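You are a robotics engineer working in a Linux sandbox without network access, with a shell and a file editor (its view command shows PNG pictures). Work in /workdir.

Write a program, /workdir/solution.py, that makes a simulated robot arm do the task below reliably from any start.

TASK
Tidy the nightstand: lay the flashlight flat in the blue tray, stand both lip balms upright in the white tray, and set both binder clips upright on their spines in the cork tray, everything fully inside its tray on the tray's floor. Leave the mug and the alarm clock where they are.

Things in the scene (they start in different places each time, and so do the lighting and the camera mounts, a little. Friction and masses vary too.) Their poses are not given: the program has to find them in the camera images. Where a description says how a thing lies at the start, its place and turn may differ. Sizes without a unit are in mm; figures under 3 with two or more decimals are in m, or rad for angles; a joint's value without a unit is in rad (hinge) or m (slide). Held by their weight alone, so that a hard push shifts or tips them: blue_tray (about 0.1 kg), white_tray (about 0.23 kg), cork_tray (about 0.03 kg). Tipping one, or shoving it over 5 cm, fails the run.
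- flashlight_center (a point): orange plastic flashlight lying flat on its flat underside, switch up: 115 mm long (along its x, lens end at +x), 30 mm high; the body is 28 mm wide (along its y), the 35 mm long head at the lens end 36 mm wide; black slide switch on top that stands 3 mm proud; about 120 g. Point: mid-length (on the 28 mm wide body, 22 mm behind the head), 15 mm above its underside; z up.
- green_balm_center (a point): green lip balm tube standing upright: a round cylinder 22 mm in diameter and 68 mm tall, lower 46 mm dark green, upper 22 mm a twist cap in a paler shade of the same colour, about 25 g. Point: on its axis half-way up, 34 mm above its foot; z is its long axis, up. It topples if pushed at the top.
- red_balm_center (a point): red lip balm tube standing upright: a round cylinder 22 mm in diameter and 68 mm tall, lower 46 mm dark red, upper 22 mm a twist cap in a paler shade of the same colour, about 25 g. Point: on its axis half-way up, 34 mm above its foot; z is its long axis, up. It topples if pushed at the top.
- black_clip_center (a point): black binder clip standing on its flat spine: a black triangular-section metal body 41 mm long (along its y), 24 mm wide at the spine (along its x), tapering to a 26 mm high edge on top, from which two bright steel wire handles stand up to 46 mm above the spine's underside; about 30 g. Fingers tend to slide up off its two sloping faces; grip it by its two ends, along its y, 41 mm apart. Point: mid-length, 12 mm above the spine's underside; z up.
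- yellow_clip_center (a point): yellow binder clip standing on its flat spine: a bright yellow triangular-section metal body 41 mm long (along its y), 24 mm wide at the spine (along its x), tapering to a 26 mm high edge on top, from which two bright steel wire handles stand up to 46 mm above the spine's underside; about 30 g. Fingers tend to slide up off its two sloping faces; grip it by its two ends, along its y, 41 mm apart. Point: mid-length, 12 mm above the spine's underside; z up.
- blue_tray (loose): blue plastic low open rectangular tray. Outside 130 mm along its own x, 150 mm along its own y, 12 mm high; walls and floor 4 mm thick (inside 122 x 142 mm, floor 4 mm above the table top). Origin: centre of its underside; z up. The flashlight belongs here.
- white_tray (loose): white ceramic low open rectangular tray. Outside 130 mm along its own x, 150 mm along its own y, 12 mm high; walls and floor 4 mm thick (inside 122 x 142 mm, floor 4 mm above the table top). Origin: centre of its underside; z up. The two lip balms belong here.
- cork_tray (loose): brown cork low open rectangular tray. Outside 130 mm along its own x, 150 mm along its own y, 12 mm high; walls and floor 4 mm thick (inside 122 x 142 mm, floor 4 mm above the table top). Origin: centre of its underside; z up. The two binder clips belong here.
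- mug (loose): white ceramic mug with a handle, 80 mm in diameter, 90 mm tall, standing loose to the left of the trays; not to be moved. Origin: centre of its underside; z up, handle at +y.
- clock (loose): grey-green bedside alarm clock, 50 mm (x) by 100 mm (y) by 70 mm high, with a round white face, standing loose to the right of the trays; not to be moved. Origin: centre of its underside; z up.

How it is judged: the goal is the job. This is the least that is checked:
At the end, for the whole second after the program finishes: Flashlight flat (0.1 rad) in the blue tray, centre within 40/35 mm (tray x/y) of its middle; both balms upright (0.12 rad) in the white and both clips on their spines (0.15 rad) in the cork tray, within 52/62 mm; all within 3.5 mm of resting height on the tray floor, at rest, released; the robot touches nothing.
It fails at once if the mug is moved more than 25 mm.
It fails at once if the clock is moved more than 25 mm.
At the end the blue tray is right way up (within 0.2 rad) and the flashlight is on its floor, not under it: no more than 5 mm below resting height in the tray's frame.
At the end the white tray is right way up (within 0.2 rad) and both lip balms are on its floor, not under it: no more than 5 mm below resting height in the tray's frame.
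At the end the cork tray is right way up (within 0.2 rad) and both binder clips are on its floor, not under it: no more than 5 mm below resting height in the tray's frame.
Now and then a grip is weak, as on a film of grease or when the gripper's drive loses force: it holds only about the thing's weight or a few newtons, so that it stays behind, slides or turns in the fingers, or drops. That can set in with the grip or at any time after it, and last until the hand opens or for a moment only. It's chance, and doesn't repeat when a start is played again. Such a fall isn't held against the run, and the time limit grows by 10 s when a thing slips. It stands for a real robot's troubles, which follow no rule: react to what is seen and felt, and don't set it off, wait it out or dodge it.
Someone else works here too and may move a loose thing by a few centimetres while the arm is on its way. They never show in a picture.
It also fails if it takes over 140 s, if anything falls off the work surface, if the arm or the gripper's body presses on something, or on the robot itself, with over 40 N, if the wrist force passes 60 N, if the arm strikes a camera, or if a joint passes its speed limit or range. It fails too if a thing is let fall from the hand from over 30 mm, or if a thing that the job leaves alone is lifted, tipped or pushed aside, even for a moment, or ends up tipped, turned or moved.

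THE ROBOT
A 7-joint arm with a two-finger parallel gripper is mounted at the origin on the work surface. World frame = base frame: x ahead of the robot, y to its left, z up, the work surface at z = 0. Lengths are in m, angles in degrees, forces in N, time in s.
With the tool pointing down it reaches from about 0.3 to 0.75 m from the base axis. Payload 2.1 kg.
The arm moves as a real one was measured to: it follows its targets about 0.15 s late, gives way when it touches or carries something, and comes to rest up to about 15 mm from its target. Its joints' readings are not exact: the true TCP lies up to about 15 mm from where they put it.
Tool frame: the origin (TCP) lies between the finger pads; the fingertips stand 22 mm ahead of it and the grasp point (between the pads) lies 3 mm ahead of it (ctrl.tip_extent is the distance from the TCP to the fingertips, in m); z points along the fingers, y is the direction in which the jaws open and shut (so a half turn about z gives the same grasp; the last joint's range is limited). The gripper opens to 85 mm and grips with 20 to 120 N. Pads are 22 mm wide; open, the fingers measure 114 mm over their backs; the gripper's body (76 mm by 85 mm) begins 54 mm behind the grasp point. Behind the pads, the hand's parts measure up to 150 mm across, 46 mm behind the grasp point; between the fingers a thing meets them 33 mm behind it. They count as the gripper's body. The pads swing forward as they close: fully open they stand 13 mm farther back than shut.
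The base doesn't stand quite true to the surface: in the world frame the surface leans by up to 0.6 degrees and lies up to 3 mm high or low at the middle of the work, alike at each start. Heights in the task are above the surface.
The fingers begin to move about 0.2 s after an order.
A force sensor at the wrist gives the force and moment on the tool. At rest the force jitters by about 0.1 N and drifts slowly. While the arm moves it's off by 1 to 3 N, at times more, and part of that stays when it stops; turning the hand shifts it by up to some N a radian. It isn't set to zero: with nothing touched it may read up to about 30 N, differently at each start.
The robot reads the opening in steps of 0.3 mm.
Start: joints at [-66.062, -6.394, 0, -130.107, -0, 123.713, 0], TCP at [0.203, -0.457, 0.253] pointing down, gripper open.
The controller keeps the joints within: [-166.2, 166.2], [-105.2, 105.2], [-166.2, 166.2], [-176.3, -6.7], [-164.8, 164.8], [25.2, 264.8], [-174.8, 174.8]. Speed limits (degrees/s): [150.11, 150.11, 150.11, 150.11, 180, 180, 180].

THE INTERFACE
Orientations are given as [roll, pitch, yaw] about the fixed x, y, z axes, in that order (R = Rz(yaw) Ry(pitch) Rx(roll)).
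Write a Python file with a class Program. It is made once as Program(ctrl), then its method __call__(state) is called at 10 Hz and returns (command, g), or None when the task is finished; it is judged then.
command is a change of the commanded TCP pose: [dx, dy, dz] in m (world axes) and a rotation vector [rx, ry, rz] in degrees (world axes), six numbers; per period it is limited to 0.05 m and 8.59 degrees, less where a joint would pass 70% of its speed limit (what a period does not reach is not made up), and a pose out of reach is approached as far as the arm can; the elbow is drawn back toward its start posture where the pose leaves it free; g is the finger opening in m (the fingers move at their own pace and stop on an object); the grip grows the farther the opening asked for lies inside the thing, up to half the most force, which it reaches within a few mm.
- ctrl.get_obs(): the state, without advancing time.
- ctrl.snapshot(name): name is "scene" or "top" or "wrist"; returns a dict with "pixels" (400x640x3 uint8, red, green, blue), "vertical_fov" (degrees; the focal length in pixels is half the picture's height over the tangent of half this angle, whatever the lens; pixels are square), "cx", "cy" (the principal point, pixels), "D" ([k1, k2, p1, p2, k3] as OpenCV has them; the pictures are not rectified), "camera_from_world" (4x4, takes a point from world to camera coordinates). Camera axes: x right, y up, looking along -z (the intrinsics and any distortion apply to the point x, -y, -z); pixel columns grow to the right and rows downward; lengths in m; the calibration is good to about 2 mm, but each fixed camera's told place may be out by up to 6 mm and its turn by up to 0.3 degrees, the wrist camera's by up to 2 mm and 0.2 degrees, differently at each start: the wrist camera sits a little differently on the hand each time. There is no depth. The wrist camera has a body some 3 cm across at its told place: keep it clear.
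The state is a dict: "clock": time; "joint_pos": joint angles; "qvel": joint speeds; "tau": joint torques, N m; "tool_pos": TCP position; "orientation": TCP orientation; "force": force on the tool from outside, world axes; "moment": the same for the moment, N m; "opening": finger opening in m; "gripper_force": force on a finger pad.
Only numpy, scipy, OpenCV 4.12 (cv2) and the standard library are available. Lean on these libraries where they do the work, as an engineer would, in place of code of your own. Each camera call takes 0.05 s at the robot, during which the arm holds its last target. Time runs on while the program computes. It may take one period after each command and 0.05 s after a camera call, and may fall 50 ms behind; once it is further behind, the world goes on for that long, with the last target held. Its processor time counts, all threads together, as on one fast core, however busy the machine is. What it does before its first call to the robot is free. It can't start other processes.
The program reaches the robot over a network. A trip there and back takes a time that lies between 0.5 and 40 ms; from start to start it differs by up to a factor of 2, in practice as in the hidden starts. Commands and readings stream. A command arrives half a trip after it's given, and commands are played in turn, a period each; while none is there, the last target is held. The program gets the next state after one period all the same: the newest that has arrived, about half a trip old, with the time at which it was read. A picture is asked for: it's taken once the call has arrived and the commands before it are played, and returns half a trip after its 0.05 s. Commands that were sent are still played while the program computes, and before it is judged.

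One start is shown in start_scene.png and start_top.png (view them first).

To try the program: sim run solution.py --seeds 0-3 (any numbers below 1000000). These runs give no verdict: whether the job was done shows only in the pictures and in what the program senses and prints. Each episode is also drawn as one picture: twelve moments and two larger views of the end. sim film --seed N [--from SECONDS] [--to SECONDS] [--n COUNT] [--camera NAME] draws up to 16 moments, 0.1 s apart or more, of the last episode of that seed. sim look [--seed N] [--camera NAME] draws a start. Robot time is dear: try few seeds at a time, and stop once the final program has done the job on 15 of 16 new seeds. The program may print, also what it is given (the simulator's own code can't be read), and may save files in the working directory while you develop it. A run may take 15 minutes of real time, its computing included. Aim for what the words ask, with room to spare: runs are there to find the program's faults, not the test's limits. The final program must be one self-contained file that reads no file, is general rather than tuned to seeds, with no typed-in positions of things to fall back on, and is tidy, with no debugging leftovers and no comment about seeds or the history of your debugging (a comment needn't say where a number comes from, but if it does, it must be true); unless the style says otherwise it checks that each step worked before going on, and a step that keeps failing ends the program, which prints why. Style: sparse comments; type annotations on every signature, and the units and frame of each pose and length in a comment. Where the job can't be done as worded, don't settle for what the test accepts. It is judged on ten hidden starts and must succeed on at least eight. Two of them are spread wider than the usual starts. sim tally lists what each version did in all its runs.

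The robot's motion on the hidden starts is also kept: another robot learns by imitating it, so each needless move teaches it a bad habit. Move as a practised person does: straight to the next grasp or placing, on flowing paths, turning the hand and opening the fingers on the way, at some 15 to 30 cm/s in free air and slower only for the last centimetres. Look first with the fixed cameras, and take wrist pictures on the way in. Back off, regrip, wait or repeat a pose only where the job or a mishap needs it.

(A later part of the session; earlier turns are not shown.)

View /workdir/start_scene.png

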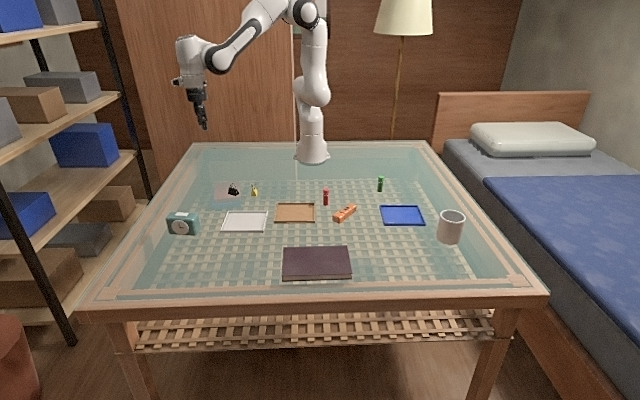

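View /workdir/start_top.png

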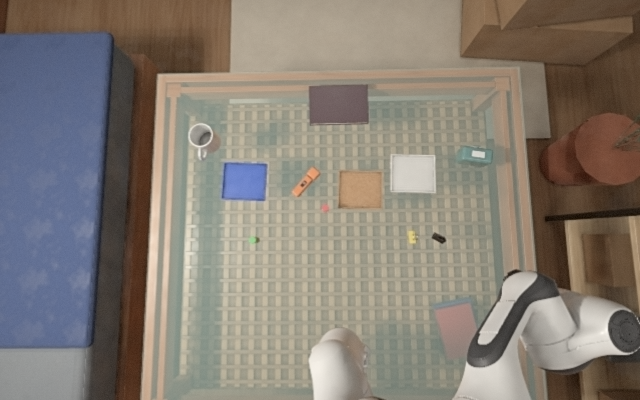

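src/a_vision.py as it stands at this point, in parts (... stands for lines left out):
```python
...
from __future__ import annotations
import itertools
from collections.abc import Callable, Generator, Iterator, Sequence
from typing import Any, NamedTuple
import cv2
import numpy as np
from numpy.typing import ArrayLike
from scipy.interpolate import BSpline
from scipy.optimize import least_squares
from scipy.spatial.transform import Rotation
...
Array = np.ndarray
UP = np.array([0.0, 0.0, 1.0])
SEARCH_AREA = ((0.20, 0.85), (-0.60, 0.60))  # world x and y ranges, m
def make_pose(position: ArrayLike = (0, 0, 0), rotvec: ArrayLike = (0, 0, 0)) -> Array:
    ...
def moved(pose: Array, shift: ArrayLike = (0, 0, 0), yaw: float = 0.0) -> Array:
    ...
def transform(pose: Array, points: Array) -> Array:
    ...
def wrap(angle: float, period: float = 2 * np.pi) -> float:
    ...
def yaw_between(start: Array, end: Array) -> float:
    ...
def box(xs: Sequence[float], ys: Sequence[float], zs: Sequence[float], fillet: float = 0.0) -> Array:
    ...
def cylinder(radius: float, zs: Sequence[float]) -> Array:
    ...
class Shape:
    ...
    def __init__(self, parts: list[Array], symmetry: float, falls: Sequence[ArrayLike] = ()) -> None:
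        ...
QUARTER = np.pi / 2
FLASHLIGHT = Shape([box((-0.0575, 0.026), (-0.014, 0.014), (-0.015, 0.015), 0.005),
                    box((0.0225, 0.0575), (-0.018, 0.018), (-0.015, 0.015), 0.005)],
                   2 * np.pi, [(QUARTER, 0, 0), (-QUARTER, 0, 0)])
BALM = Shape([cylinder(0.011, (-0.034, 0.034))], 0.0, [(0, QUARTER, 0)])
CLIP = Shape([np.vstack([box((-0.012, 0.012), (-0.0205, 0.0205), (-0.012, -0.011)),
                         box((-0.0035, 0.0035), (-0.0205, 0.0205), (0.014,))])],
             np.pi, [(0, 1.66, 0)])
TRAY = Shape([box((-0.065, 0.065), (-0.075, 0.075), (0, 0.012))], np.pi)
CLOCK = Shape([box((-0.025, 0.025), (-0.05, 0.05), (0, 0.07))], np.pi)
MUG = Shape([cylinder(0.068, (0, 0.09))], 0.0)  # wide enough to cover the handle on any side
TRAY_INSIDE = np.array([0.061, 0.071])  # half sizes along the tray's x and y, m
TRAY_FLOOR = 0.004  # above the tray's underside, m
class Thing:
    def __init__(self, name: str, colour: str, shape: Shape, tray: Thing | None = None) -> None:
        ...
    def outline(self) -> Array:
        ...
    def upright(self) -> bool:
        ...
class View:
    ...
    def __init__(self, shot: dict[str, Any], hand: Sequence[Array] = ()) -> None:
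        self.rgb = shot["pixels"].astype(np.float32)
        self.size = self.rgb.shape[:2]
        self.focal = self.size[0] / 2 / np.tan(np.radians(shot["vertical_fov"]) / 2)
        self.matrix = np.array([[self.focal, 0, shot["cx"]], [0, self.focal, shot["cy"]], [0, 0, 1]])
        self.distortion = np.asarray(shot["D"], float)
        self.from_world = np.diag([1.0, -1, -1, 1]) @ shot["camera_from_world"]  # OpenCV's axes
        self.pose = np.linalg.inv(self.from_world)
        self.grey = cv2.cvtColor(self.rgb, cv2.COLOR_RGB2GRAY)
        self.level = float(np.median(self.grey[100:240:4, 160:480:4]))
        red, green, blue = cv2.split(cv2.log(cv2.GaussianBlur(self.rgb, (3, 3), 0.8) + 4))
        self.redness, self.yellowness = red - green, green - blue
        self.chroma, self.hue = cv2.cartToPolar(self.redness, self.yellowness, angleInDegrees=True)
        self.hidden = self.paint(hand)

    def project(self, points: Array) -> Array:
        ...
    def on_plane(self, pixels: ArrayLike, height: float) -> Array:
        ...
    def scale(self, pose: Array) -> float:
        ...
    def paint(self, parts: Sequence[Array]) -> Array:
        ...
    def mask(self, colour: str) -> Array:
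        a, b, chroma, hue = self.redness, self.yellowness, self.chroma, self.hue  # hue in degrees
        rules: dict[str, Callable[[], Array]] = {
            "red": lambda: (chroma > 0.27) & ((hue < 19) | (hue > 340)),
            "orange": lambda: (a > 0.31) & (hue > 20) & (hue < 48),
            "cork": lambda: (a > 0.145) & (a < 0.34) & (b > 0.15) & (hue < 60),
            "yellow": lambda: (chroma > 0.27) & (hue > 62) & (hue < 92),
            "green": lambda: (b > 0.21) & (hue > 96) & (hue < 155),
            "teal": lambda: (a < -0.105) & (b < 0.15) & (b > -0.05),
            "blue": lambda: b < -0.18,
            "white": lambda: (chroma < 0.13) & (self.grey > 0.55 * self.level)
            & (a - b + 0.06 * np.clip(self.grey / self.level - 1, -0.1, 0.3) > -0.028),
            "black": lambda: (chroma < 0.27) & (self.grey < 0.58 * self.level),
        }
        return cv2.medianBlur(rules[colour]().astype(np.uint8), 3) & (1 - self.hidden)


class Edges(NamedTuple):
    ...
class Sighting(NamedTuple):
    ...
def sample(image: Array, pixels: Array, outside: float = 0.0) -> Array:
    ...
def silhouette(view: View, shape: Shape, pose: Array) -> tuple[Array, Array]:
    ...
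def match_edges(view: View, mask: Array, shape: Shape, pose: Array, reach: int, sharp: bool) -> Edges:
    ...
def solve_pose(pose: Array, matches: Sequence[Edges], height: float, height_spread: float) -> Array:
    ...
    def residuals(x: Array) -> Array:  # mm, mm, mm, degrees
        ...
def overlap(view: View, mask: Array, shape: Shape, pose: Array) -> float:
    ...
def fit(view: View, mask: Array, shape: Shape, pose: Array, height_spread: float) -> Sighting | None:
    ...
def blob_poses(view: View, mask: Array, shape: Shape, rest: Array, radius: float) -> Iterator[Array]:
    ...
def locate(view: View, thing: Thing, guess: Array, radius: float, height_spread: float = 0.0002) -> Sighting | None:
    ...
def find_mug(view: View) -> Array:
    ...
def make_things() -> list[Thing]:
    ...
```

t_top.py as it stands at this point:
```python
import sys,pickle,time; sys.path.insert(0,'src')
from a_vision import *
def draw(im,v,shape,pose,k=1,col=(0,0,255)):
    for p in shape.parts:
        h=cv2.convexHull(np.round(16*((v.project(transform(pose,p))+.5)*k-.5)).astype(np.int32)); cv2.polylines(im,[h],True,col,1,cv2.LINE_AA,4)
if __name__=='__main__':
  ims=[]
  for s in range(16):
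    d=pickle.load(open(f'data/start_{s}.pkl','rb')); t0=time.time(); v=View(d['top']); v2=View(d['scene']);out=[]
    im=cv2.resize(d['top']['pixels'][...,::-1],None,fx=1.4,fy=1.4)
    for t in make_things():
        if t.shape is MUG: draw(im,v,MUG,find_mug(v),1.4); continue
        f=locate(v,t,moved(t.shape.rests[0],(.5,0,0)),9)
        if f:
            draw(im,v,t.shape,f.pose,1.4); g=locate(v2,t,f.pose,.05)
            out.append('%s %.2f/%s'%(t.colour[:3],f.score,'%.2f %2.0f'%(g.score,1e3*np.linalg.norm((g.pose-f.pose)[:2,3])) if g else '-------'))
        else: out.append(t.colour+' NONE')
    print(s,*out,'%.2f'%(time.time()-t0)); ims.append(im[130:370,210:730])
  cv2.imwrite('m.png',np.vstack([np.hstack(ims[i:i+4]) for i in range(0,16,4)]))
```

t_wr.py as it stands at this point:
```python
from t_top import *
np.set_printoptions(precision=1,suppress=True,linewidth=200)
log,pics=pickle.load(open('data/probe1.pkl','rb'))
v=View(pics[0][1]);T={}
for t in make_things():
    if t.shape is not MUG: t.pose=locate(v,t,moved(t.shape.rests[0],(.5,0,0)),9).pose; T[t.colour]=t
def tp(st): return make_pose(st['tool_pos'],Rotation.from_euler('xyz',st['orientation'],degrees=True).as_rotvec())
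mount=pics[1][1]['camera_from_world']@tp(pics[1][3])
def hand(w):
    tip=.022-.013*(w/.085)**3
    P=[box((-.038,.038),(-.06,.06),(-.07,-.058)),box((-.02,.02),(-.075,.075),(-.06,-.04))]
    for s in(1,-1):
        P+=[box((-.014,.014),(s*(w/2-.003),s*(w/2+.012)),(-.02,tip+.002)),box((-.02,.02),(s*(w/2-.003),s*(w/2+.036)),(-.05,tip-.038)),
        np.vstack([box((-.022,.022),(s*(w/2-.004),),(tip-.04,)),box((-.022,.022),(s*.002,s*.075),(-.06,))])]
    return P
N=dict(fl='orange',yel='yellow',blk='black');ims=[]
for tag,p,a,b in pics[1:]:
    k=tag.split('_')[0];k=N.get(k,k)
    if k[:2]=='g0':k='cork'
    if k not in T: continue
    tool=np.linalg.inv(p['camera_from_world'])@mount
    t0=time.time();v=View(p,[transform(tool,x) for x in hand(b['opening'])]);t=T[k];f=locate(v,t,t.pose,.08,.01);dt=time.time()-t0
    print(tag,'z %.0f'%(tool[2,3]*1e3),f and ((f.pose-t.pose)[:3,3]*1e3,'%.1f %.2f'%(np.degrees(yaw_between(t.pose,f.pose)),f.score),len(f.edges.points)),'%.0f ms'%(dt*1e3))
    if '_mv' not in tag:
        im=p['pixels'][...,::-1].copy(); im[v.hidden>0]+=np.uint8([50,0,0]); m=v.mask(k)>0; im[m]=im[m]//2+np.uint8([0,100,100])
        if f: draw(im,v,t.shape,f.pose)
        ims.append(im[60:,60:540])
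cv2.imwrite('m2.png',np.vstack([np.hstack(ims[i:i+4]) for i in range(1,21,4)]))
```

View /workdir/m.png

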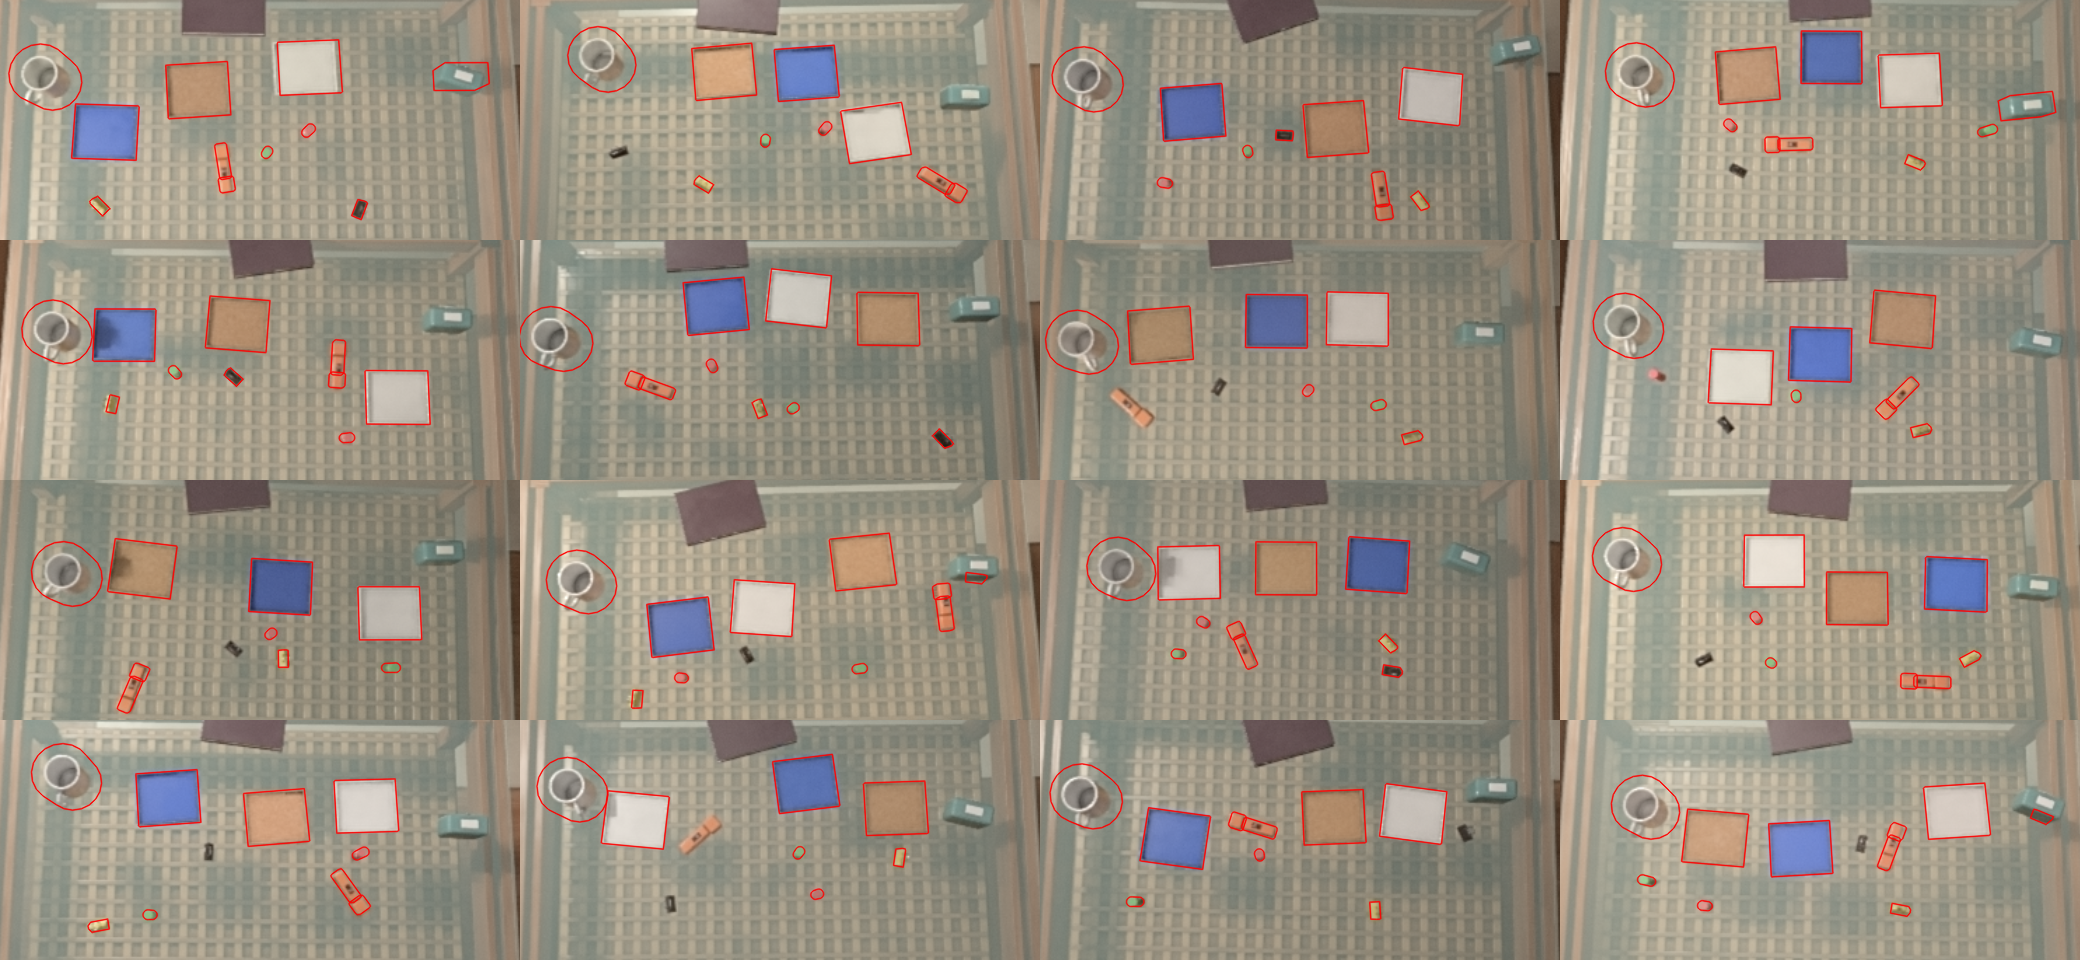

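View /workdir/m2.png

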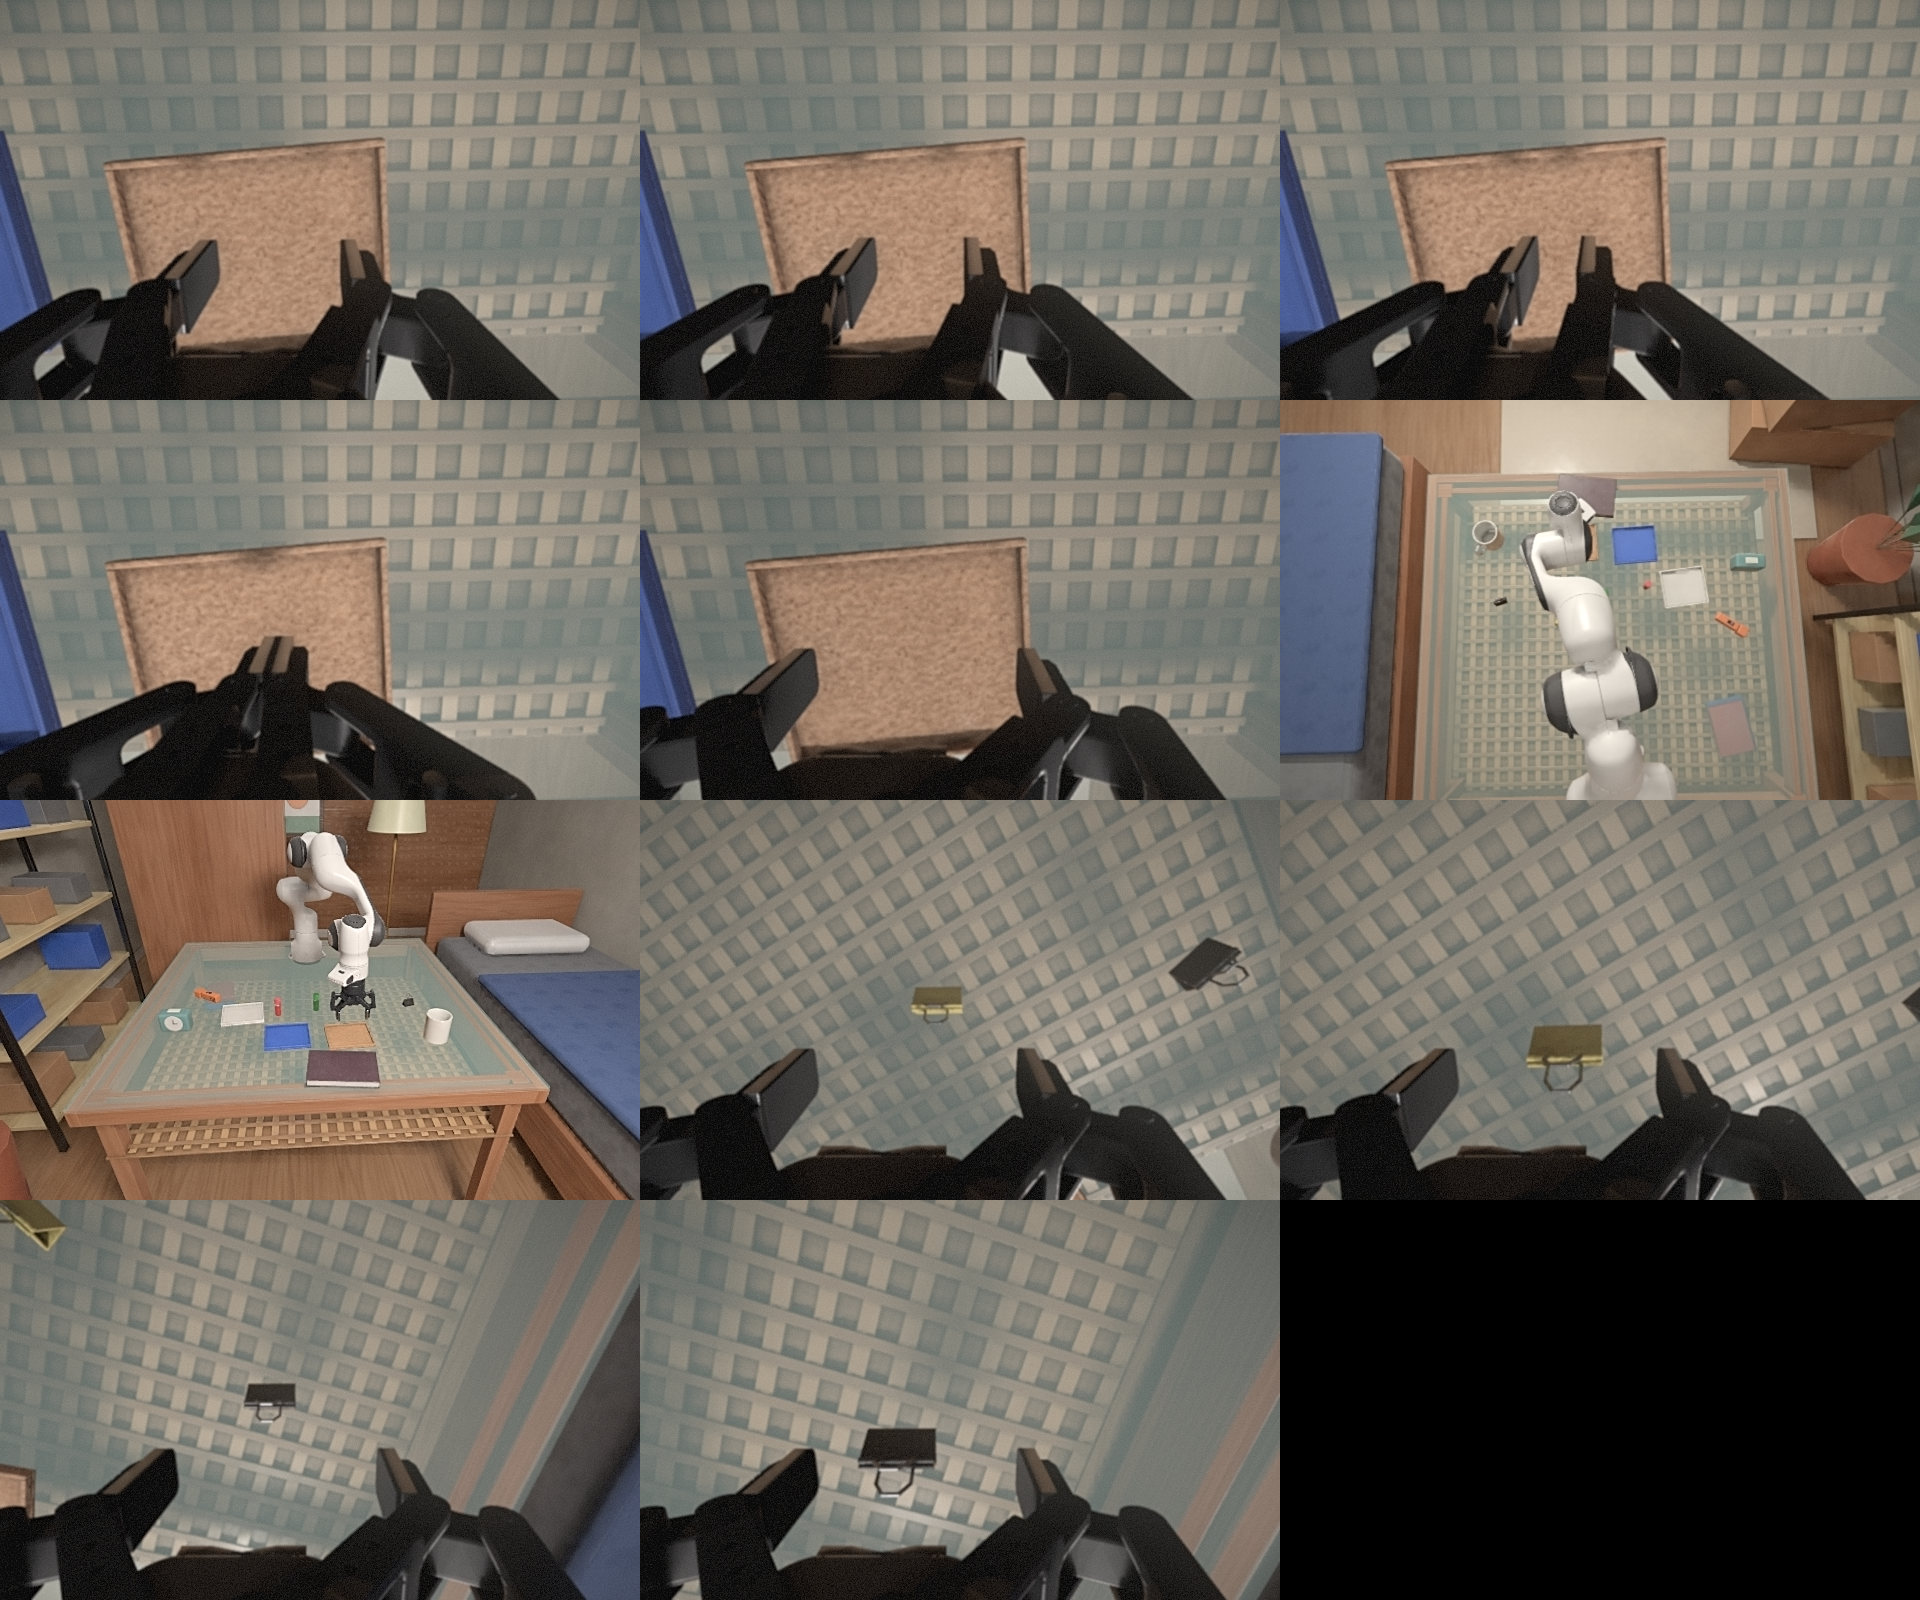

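```bash
cd /workdir; python3 - <<'E'
s=open('src/a_vision.py').read()
s=s.replace('"red": lambda: (chroma > 0.27) & ((hue < 19) | (hue > 340)),','"red": lambda: (a > 0.22) & (a - 2 * b > 0.08),')
s=s.replace('(a > 0.31) & (hue > 20) & (hue < 48)','(a > (0.31 if self.close else 0.27)) & (hue > 20) & (hue < 48)')
s=s.replace('(chroma > 0.27) & (hue > 62) & (hue < 92)','(chroma > 0.26) & (hue > 62) & (hue < 92)')
s=s.replace('(a < -0.105) & (b < 0.15) & (b > -0.05)','(a < -0.11) & (b < 0.15) & (b > -0.05) | (a < 0.03) & (b > -0.05) & dark')
s=s.replace('(chroma < 0.27) & (self.grey < 0.58 * self.level)','(chroma < 0.27) & (a > 0) & (b > -0.03) & dark')
s=s.replace('        rules: dict','        dark = self.grey < 0.66 * self.level\n        rules: dict')
s=s.replace('        self.grey = cv2','        self.close = self.pose[2, 3] < 0.6  # from afar, small things\' colours blend with the ground\'s\n        self.grey = cv2')
s=s.replace('''        return cv2.medianBlur(rules[colour]().astype(np.uint8), 3) & (1 - self.hidden)''','''        mask = cv2.morphologyEx(rules[colour]().astype(np.uint8), cv2.MORPH_CLOSE, np.ones((3, 3), np.uint8))
        return cv2.medianBlur(mask, 3) & (1 - self.hidden)''')
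open('src/a_vision.py','w').write(s)
E
cat > src/b_robot.py <<'E'


# ---------------------------------------------------------------- the robot's body

# Modified Denavit-Hartenberg rows: a (m), d (m), alpha (rad).
LINKS = ((0, 0.333, 0), (0, 0, -QUARTER), (0, 0.316, QUARTER), (0.0825, 0, QUARTER),
         (-0.0825, 0.384, -QUARTER), (0, 0, QUARTER), (0.088, 0, QUARTER))
JOINT_RANGE = np.radians([(-166.2, 166.2), (-105.2, 105.2), (-166.2, 166.2), (-176.3, -6.7),
                          (-164.8, 164.8), (25.2, 264.8), (-174.8, 174.8)])
LINK_POSES = [make_pose(rotvec=(alpha, 0, 0)) @ make_pose((a, 0, d)) for a, d, alpha in LINKS]


def joint_frames(joints: Array) -> Array:
    steps = [link @ make_pose(rotvec=(0, 0, angle)) for link, angle in zip(LINK_POSES, joints)]
    return np.array(list(itertools.accumulate(steps, np.matmul)))


def arm_parts(joints: Array) -> list[Array]:
    """Convex parts (world points, m) that cover the arm down to the wrist."""
    frames = joint_frames(joints)
    knots = [np.zeros(3), *frames[[0, 2, 3, 4, 6], :3, 3], transform(frames[6], 0.12 * UP)]
    ball = box(*[(-0.085, 0.085)] * 3, fillet=0.085)
    return [np.vstack([ball + start, ball + end]) for start, end in itertools.pairwise(knots)]


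def fingertip(opening: float) -> float:
    """How far the fingertips stand ahead of the TCP (m)."""
    return 0.022 - 0.013 * (opening / 0.085) ** 3


def hand_parts(opening: float) -> list[Array]:
    """Convex parts (tool frame, m) that cover the hand in the wrist picture."""
    tip, half = fingertip(opening), opening / 2
    finger = [box((-0.014, 0.014), (half - 0.0025, half + 0.012), (-0.02, tip + 0.002)),
              box((-0.02, 0.02), (half - 0.003, half + 0.036), (-0.05, tip - 0.038)),
              np.vstack([box((-0.022, 0.022), (half - 0.004,), (tip - 0.04,)),
                         box((-0.022, 0.022), (0.002, 0.075), (-0.06,))])]
    return [box((-0.02, 0.02), (-0.075, 0.075), (-0.07, -0.04)), *finger, *(p * (1, -1, 1) for p in finger)]
E
cat > build.sh <<'E'
cd /workdir; cat src/[a-z]_*.py > solution.py
E
sh build.sh; sed -i 's/from a_vision/from solution/; s/v=View(d\[.top.\]); v2=View(d\[.scene.\])/A=arm_parts(np.radians(d["state"]["joint_pos"])); v=View(d["top"],A); v2=View(d["scene"],A)/' t_top.py
sed -i 's/v=View(pics\[0\]\[1\])/v=View(pics[0][1],arm_parts(np.radians(pics[0][2]["joint_pos"])))/' t_wr.py
cat >> t_wr.py <<'E'
for st,*_ in log[::100]: print((np.linalg.inv(joint_frames(np.radians(st['joint_pos']))[6])@tp(st))[:3].ravel()*1e3,st['joint_pos'])
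E
python3 t_top.py; python3 t_wr.py
```

View /workdir/m.png

View /workdir/m2.png

```text
0 blu 0.91/0.87 21 whi 0.69/0.67 45 cor 0.89/0.85 22 teal NONE ora 0.63/0.55 15 gre 0.75/0.67 29 red 0.65/0.62 28 bla 0.66/------- yel 0.76/0.55 25 0.96
1 blu 0.91/0.92 13 whi 0.79/0.87 12 cor 0.90/0.91 16 tea 0.48/------- ora 0.75/0.81 11 gre 0.88/0.87 13 red 0.53/0.87 12 bla 0.59/0.63 19 yel 0.86/0.84 15 1.05
2 blu 0.92/0.86  5 whi 0.97/0.85 24 cor 0.95/0.90  8 tea 0.48/------- ora 0.73/0.68 10 gre 0.86/0.80  8 red 0.58/0.63  4 bla 0.72/0.73  7 yel 0.83/0.70  8 0.94
3 blu 0.91/0.86  4 whi 0.87/0.68 13 cor 0.91/0.87  4 tea 0.55/------- ora 0.73/0.71  2 gre 0.87/0.90  7 red 0.46/0.51  3 bla 0.52/------- yel 0.86/0.86  2 0.68
4 blu 0.90/0.82  7 whi 0.92/0.85 28 cor 0.90/0.90  7 tea 0.51/------- ora 0.76/0.75 12 gre 0.68/0.70  6 red 0.61/0.71 10 bla 0.63/0.66  8 yel 0.64/------- 0.63
5 blu 0.93/0.93  3 whi 0.85/0.92 11 cor 0.89/0.89  9 tea 0.52/------- ora 0.76/0.78  3 gre 0.83/0.87  9 red 0.54/0.80  7 bla 0.71/0.67 19 yel 0.82/0.68  7 0.67
6 blu 0.88/0.82  2 whi 0.96/0.82 12 cor 0.86/0.83  5 teal NONE ora 0.62/0.51 14 gre 0.81/0.70  2 red 0.51/0.49  5 bla 0.71/------- yel 0.75/0.75  2 0.52
7 blu 0.93/0.87 10 whi 0.89/0.59 34 cor 0.90/0.89 13 teal NONE ora 0.70/0.70 15 gre 0.74/------- red 0.57/------- bla 0.58/0.66  9 yel 0.74/0.72 22 0.69
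8 blu 0.90/0.79  7 whi 0.95/0.73 12 cor 0.87/0.79 12 tea 0.49/------- ora 0.67/------- gre 0.90/0.71  9 red 0.68/0.60 11 bla 0.67/------- yel 0.86/------- 0.74
9 blu 0.87/0.84  8 whi 0.94/0.88 23 cor 0.95/0.91 11 teal NONE ora 0.80/0.78 17 gre 0.84/0.85 10 red 0.54/0.71  4 bla 0.61/------- yel 0.74/0.59  9 0.72
10 blu 0.92/0.86  5 whi 0.94/0.77  9 cor 0.89/0.84  8 teal NONE ora 0.71/0.57 13 gre 0.66/0.57 11 red 0.54/------- bla 0.68/------- yel 0.81/0.56  4 0.71
11 blu 0.93/0.91  8 whi 0.93/0.91  5 cor 0.90/0.89  6 tea 0.50/------- ora 0.79/0.90 11 gre 0.85/0.83  5 red 0.48/0.76  7 bla 0.58/------- yel 0.84/0.73 10 0.67
12 blu 0.91/0.87 13 whi 0.95/0.92  1 cor 0.94/0.90  9 tea 0.48/------- ora 0.71/0.68  4 gre 0.75/0.74 18 red 0.68/0.89  5 bla 0.56/------- yel 0.68/0.76 19 0.70
13 blu 0.92/0.90  8 whi 0.94/0.77 14 cor 0.89/0.86 11 tea 0.48/------- ora 0.61/0.67  4 gre 0.74/0.78 10 red 0.55/0.70  2 bla 0.59/------- yel 0.83/0.77 12 0.70
14 blu 0.89/0.83  5 whi 0.96/0.83 16 cor 0.92/0.87  1 tea 0.50/------- ora 0.80/0.70  3 gre 0.72/0.65 12 red 0.69/0.58  4 bla 0.67/0.55  4 yel 0.87/0.58  7 0.73
15 blu 0.91/0.91  5 whi 0.95/0.95  8 cor 0.88/0.85  7 tea 0.47/0.50 19 ora 0.68/0.79  1 gre 0.58/0.79 14 red 0.56/0.73 12 bla 0.53/0.63  1 yel 0.69/0.84  4 0.71
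fl z 168 (array([ -3. , -20.5,   3.3]), '179.4 0.80', 67) 42 ms
fl_mv z 165 (array([ -2.8, -20.2,   3.5]), '179.5 0.80', 65) 45 ms
fl_mv z 115 (array([ -1.4, -18.5,   4. ]), '179.4 0.79', 48) 44 ms
fl_mv z 75 (array([11.5,  0.9,  4.2]), '179.8 0.58', 32) 48 ms
fl_mv z 72 (array([ 9.7, -1.8,  4.1]), '179.8 0.61', 30) 51 ms
fl z 72 (array([ 8.8, -3. ,  3.2]), '179.6 0.63', 32) 46 ms
white z 167 (array([  6.4, -22.7,   7.5]), '-0.0 0.99', 43) 45 ms
white_mv z 163 (array([  6.4, -22.5,   7.4]), '-0.2 0.99', 37) 47 ms
white_mv z 116 (array([  6.9, -20.5,   1.1]), '-0.1 0.97', 29) 43 ms
white_mv z 75 (array([  7.3, -18.8,  -1. ]), '0.1 0.95', 27) 26 ms
white_mv z 72 (array([  7.2, -18.9,   0.1]), '-0.0 0.96', 27) 26 ms
white z 72 (array([  7.2, -19. ,   1.1]), '0.0 0.96', 28) 26 ms
red z 165 (array([  2.5, -25.9, -10.2]), '38.7 0.89', 63) 58 ms
red_mv z 162 (array([  2.6, -26.1, -10.7]), '2.7 0.91', 57) 43 ms
red_mv z 127 (array([  3.7, -23. ,  -2.8]), '1.5 0.89', 37) 37 ms
red_mv z 95 (array([  4.1, -21.8,  -1.3]), '-4.3 0.57', 24) 46 ms
red_mv z 93 (array([  4. , -21.5,  -1.7]), '-34.7 0.54', 23) 49 ms
red z 93 (array([  4. , -22.2,  -2.4]), '-11.9 0.54', 22) 46 ms
green z 165 (array([ 14.7, -22.7, -13.1]), '7.4 0.72', 44) 28 ms
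green_mv z 162 (array([ 13.8, -22.1, -10.7]), '29.6 0.78', 48) 29 ms
green_mv z 128 (array([ 13.9, -21.2,  -2.9]), '-11.7 0.79', 28) 25 ms
green_mv z 95 None 25 ms
green_mv z 93 None 26 ms
green z 93 None 21 ms
blue z 167 (array([  8.6, -24.5,   8.5]), '0.6 0.98', 44) 41 ms
blue_mv z 163 (array([  8.4, -24.5,   8.1]), '0.6 0.98', 42) 43 ms
blue_mv z 115 (array([  9. , -21.7,  -0. ]), '0.8 0.96', 27) 41 ms
blue_mv z 75 (array([  9. , -21. ,   4.2]), '0.8 0.97', 26) 27 ms
blue_mv z 72 (array([  8.9, -20.9,   4.6]), '0.9 0.97', 26) 26 ms
blue z 72 (array([  8.9, -21. ,   4.6]), '0.9 0.97', 26) 25 ms
cork z 167 (array([ 15.2, -24.5,  -1.5]), '0.6 0.99', 44) 42 ms
cork_mv z 163 (array([ 15.2, -24.1,  -5.3]), '0.6 0.99', 40) 43 ms
cork_mv z 115 (array([ 13.9, -21.9,   1.5]), '1.2 0.98', 32) 24 ms
cork_mv z 75 (array([ 12.9, -20. ,   4.1]), '0.7 0.98', 31) 24 ms
cork_mv z 72 (array([ 12.6, -20.1,   4.2]), '0.4 0.98', 31) 25 ms
cork z 72 (array([ 12.7, -20.3,   4.2]), '0.4 0.98', 31) 26 ms
g0.055 z 72 (array([ 12.5, -19.8,   4.4]), '0.5 0.97', 32) 27 ms
g0.04 z 72 (array([ 12.7, -19.9,   4. ]), '0.6 0.98', 32) 26 ms
g0.02 z 72 (array([ 12.5, -20. ,   4.3]), '0.5 0.98', 32) 26 ms
g0 z 72 (array([ 12.5, -20.1,   4.1]), '0.5 0.98', 32) 27 ms
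g0.085 z 72 (array([ 12.6, -19.9,   4.2]), '0.5 0.98', 31) 27 ms
yel z 167 (array([ 11.4, -18.8,  -2.2]), '5.7 0.81', 63) 28 ms
yel_mv z 164 (array([ 11.2, -18.5,  -2.3]), '4.1 0.80', 61) 42 ms
yel_mv z 117 (array([ 10.9, -17.4,  -6.1]), '5.4 0.82', 56) 38 ms
yel_mv z 76 (array([  9.6, -15.3,  -1. ]), '5.1 0.92', 34) 25 ms
yel_mv z 72 (array([  9.6, -15.3,  -1.3]), '5.1 0.92', 33) 24 ms
yel z 72 (array([  9.6, -15.3,  -1.2]), '5.3 0.92', 33) 25 ms
blk z 167 (array([ 20.5, -16.6, -11.4]), '0.6 0.81', 55) 32 ms
blk_mv z 163 (array([ 20.4, -16.5, -10.4]), '0.3 0.81', 54) 34 ms
blk_mv z 116 (array([ 19.8, -15.6, -10.4]), '1.5 0.83', 54) 44 ms
blk_mv z 75 (array([ 16.4, -14. ,  -1.1]), '0.6 0.96', 31) 29 ms
blk_mv z 72 (array([ 16.1, -13.9,  -0.8]), '0.7 0.96', 31) 26 ms
blk z 72 (array([ 16.2, -13.9,  -0.8]), '0.6 0.97', 31) 26 ms
[1000.     0.    -0.     0.    -0.  1000.    -0.    -0.     0.     0.  1000.   258.4] [ -66.1   -6.1    0.  -130.1    0.   123.7   -0. ]
[1000.    -0.     0.     0.     0.  1000.    -0.    -0.    -0.     0.  1000.   258.4] [ -30.2   22.5    5.7 -121.5   -3.1  142.9  -20.5]
[1000.    -0.     0.    -0.     0.  1000.    -0.    -0.    -0.     0.  1000.   258.4] [  -1.6    9.6    4.9 -136.1   -1.1  144.5    6. ]
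[1000.    -0.    -0.    -0.     0.  1000.    -0.    -0.     0.     0.  1000.   258.4] [  8.1  30.2   2.7 -93.   -0.5 124.5  10.7]
[1000.    -0.    -0.    -0.     0.  1000.    -0.    -0.     0.     0.  1000.   258.4] [  18.6    1.8    1.4 -134.5   -0.5  134.1   42.9]
```

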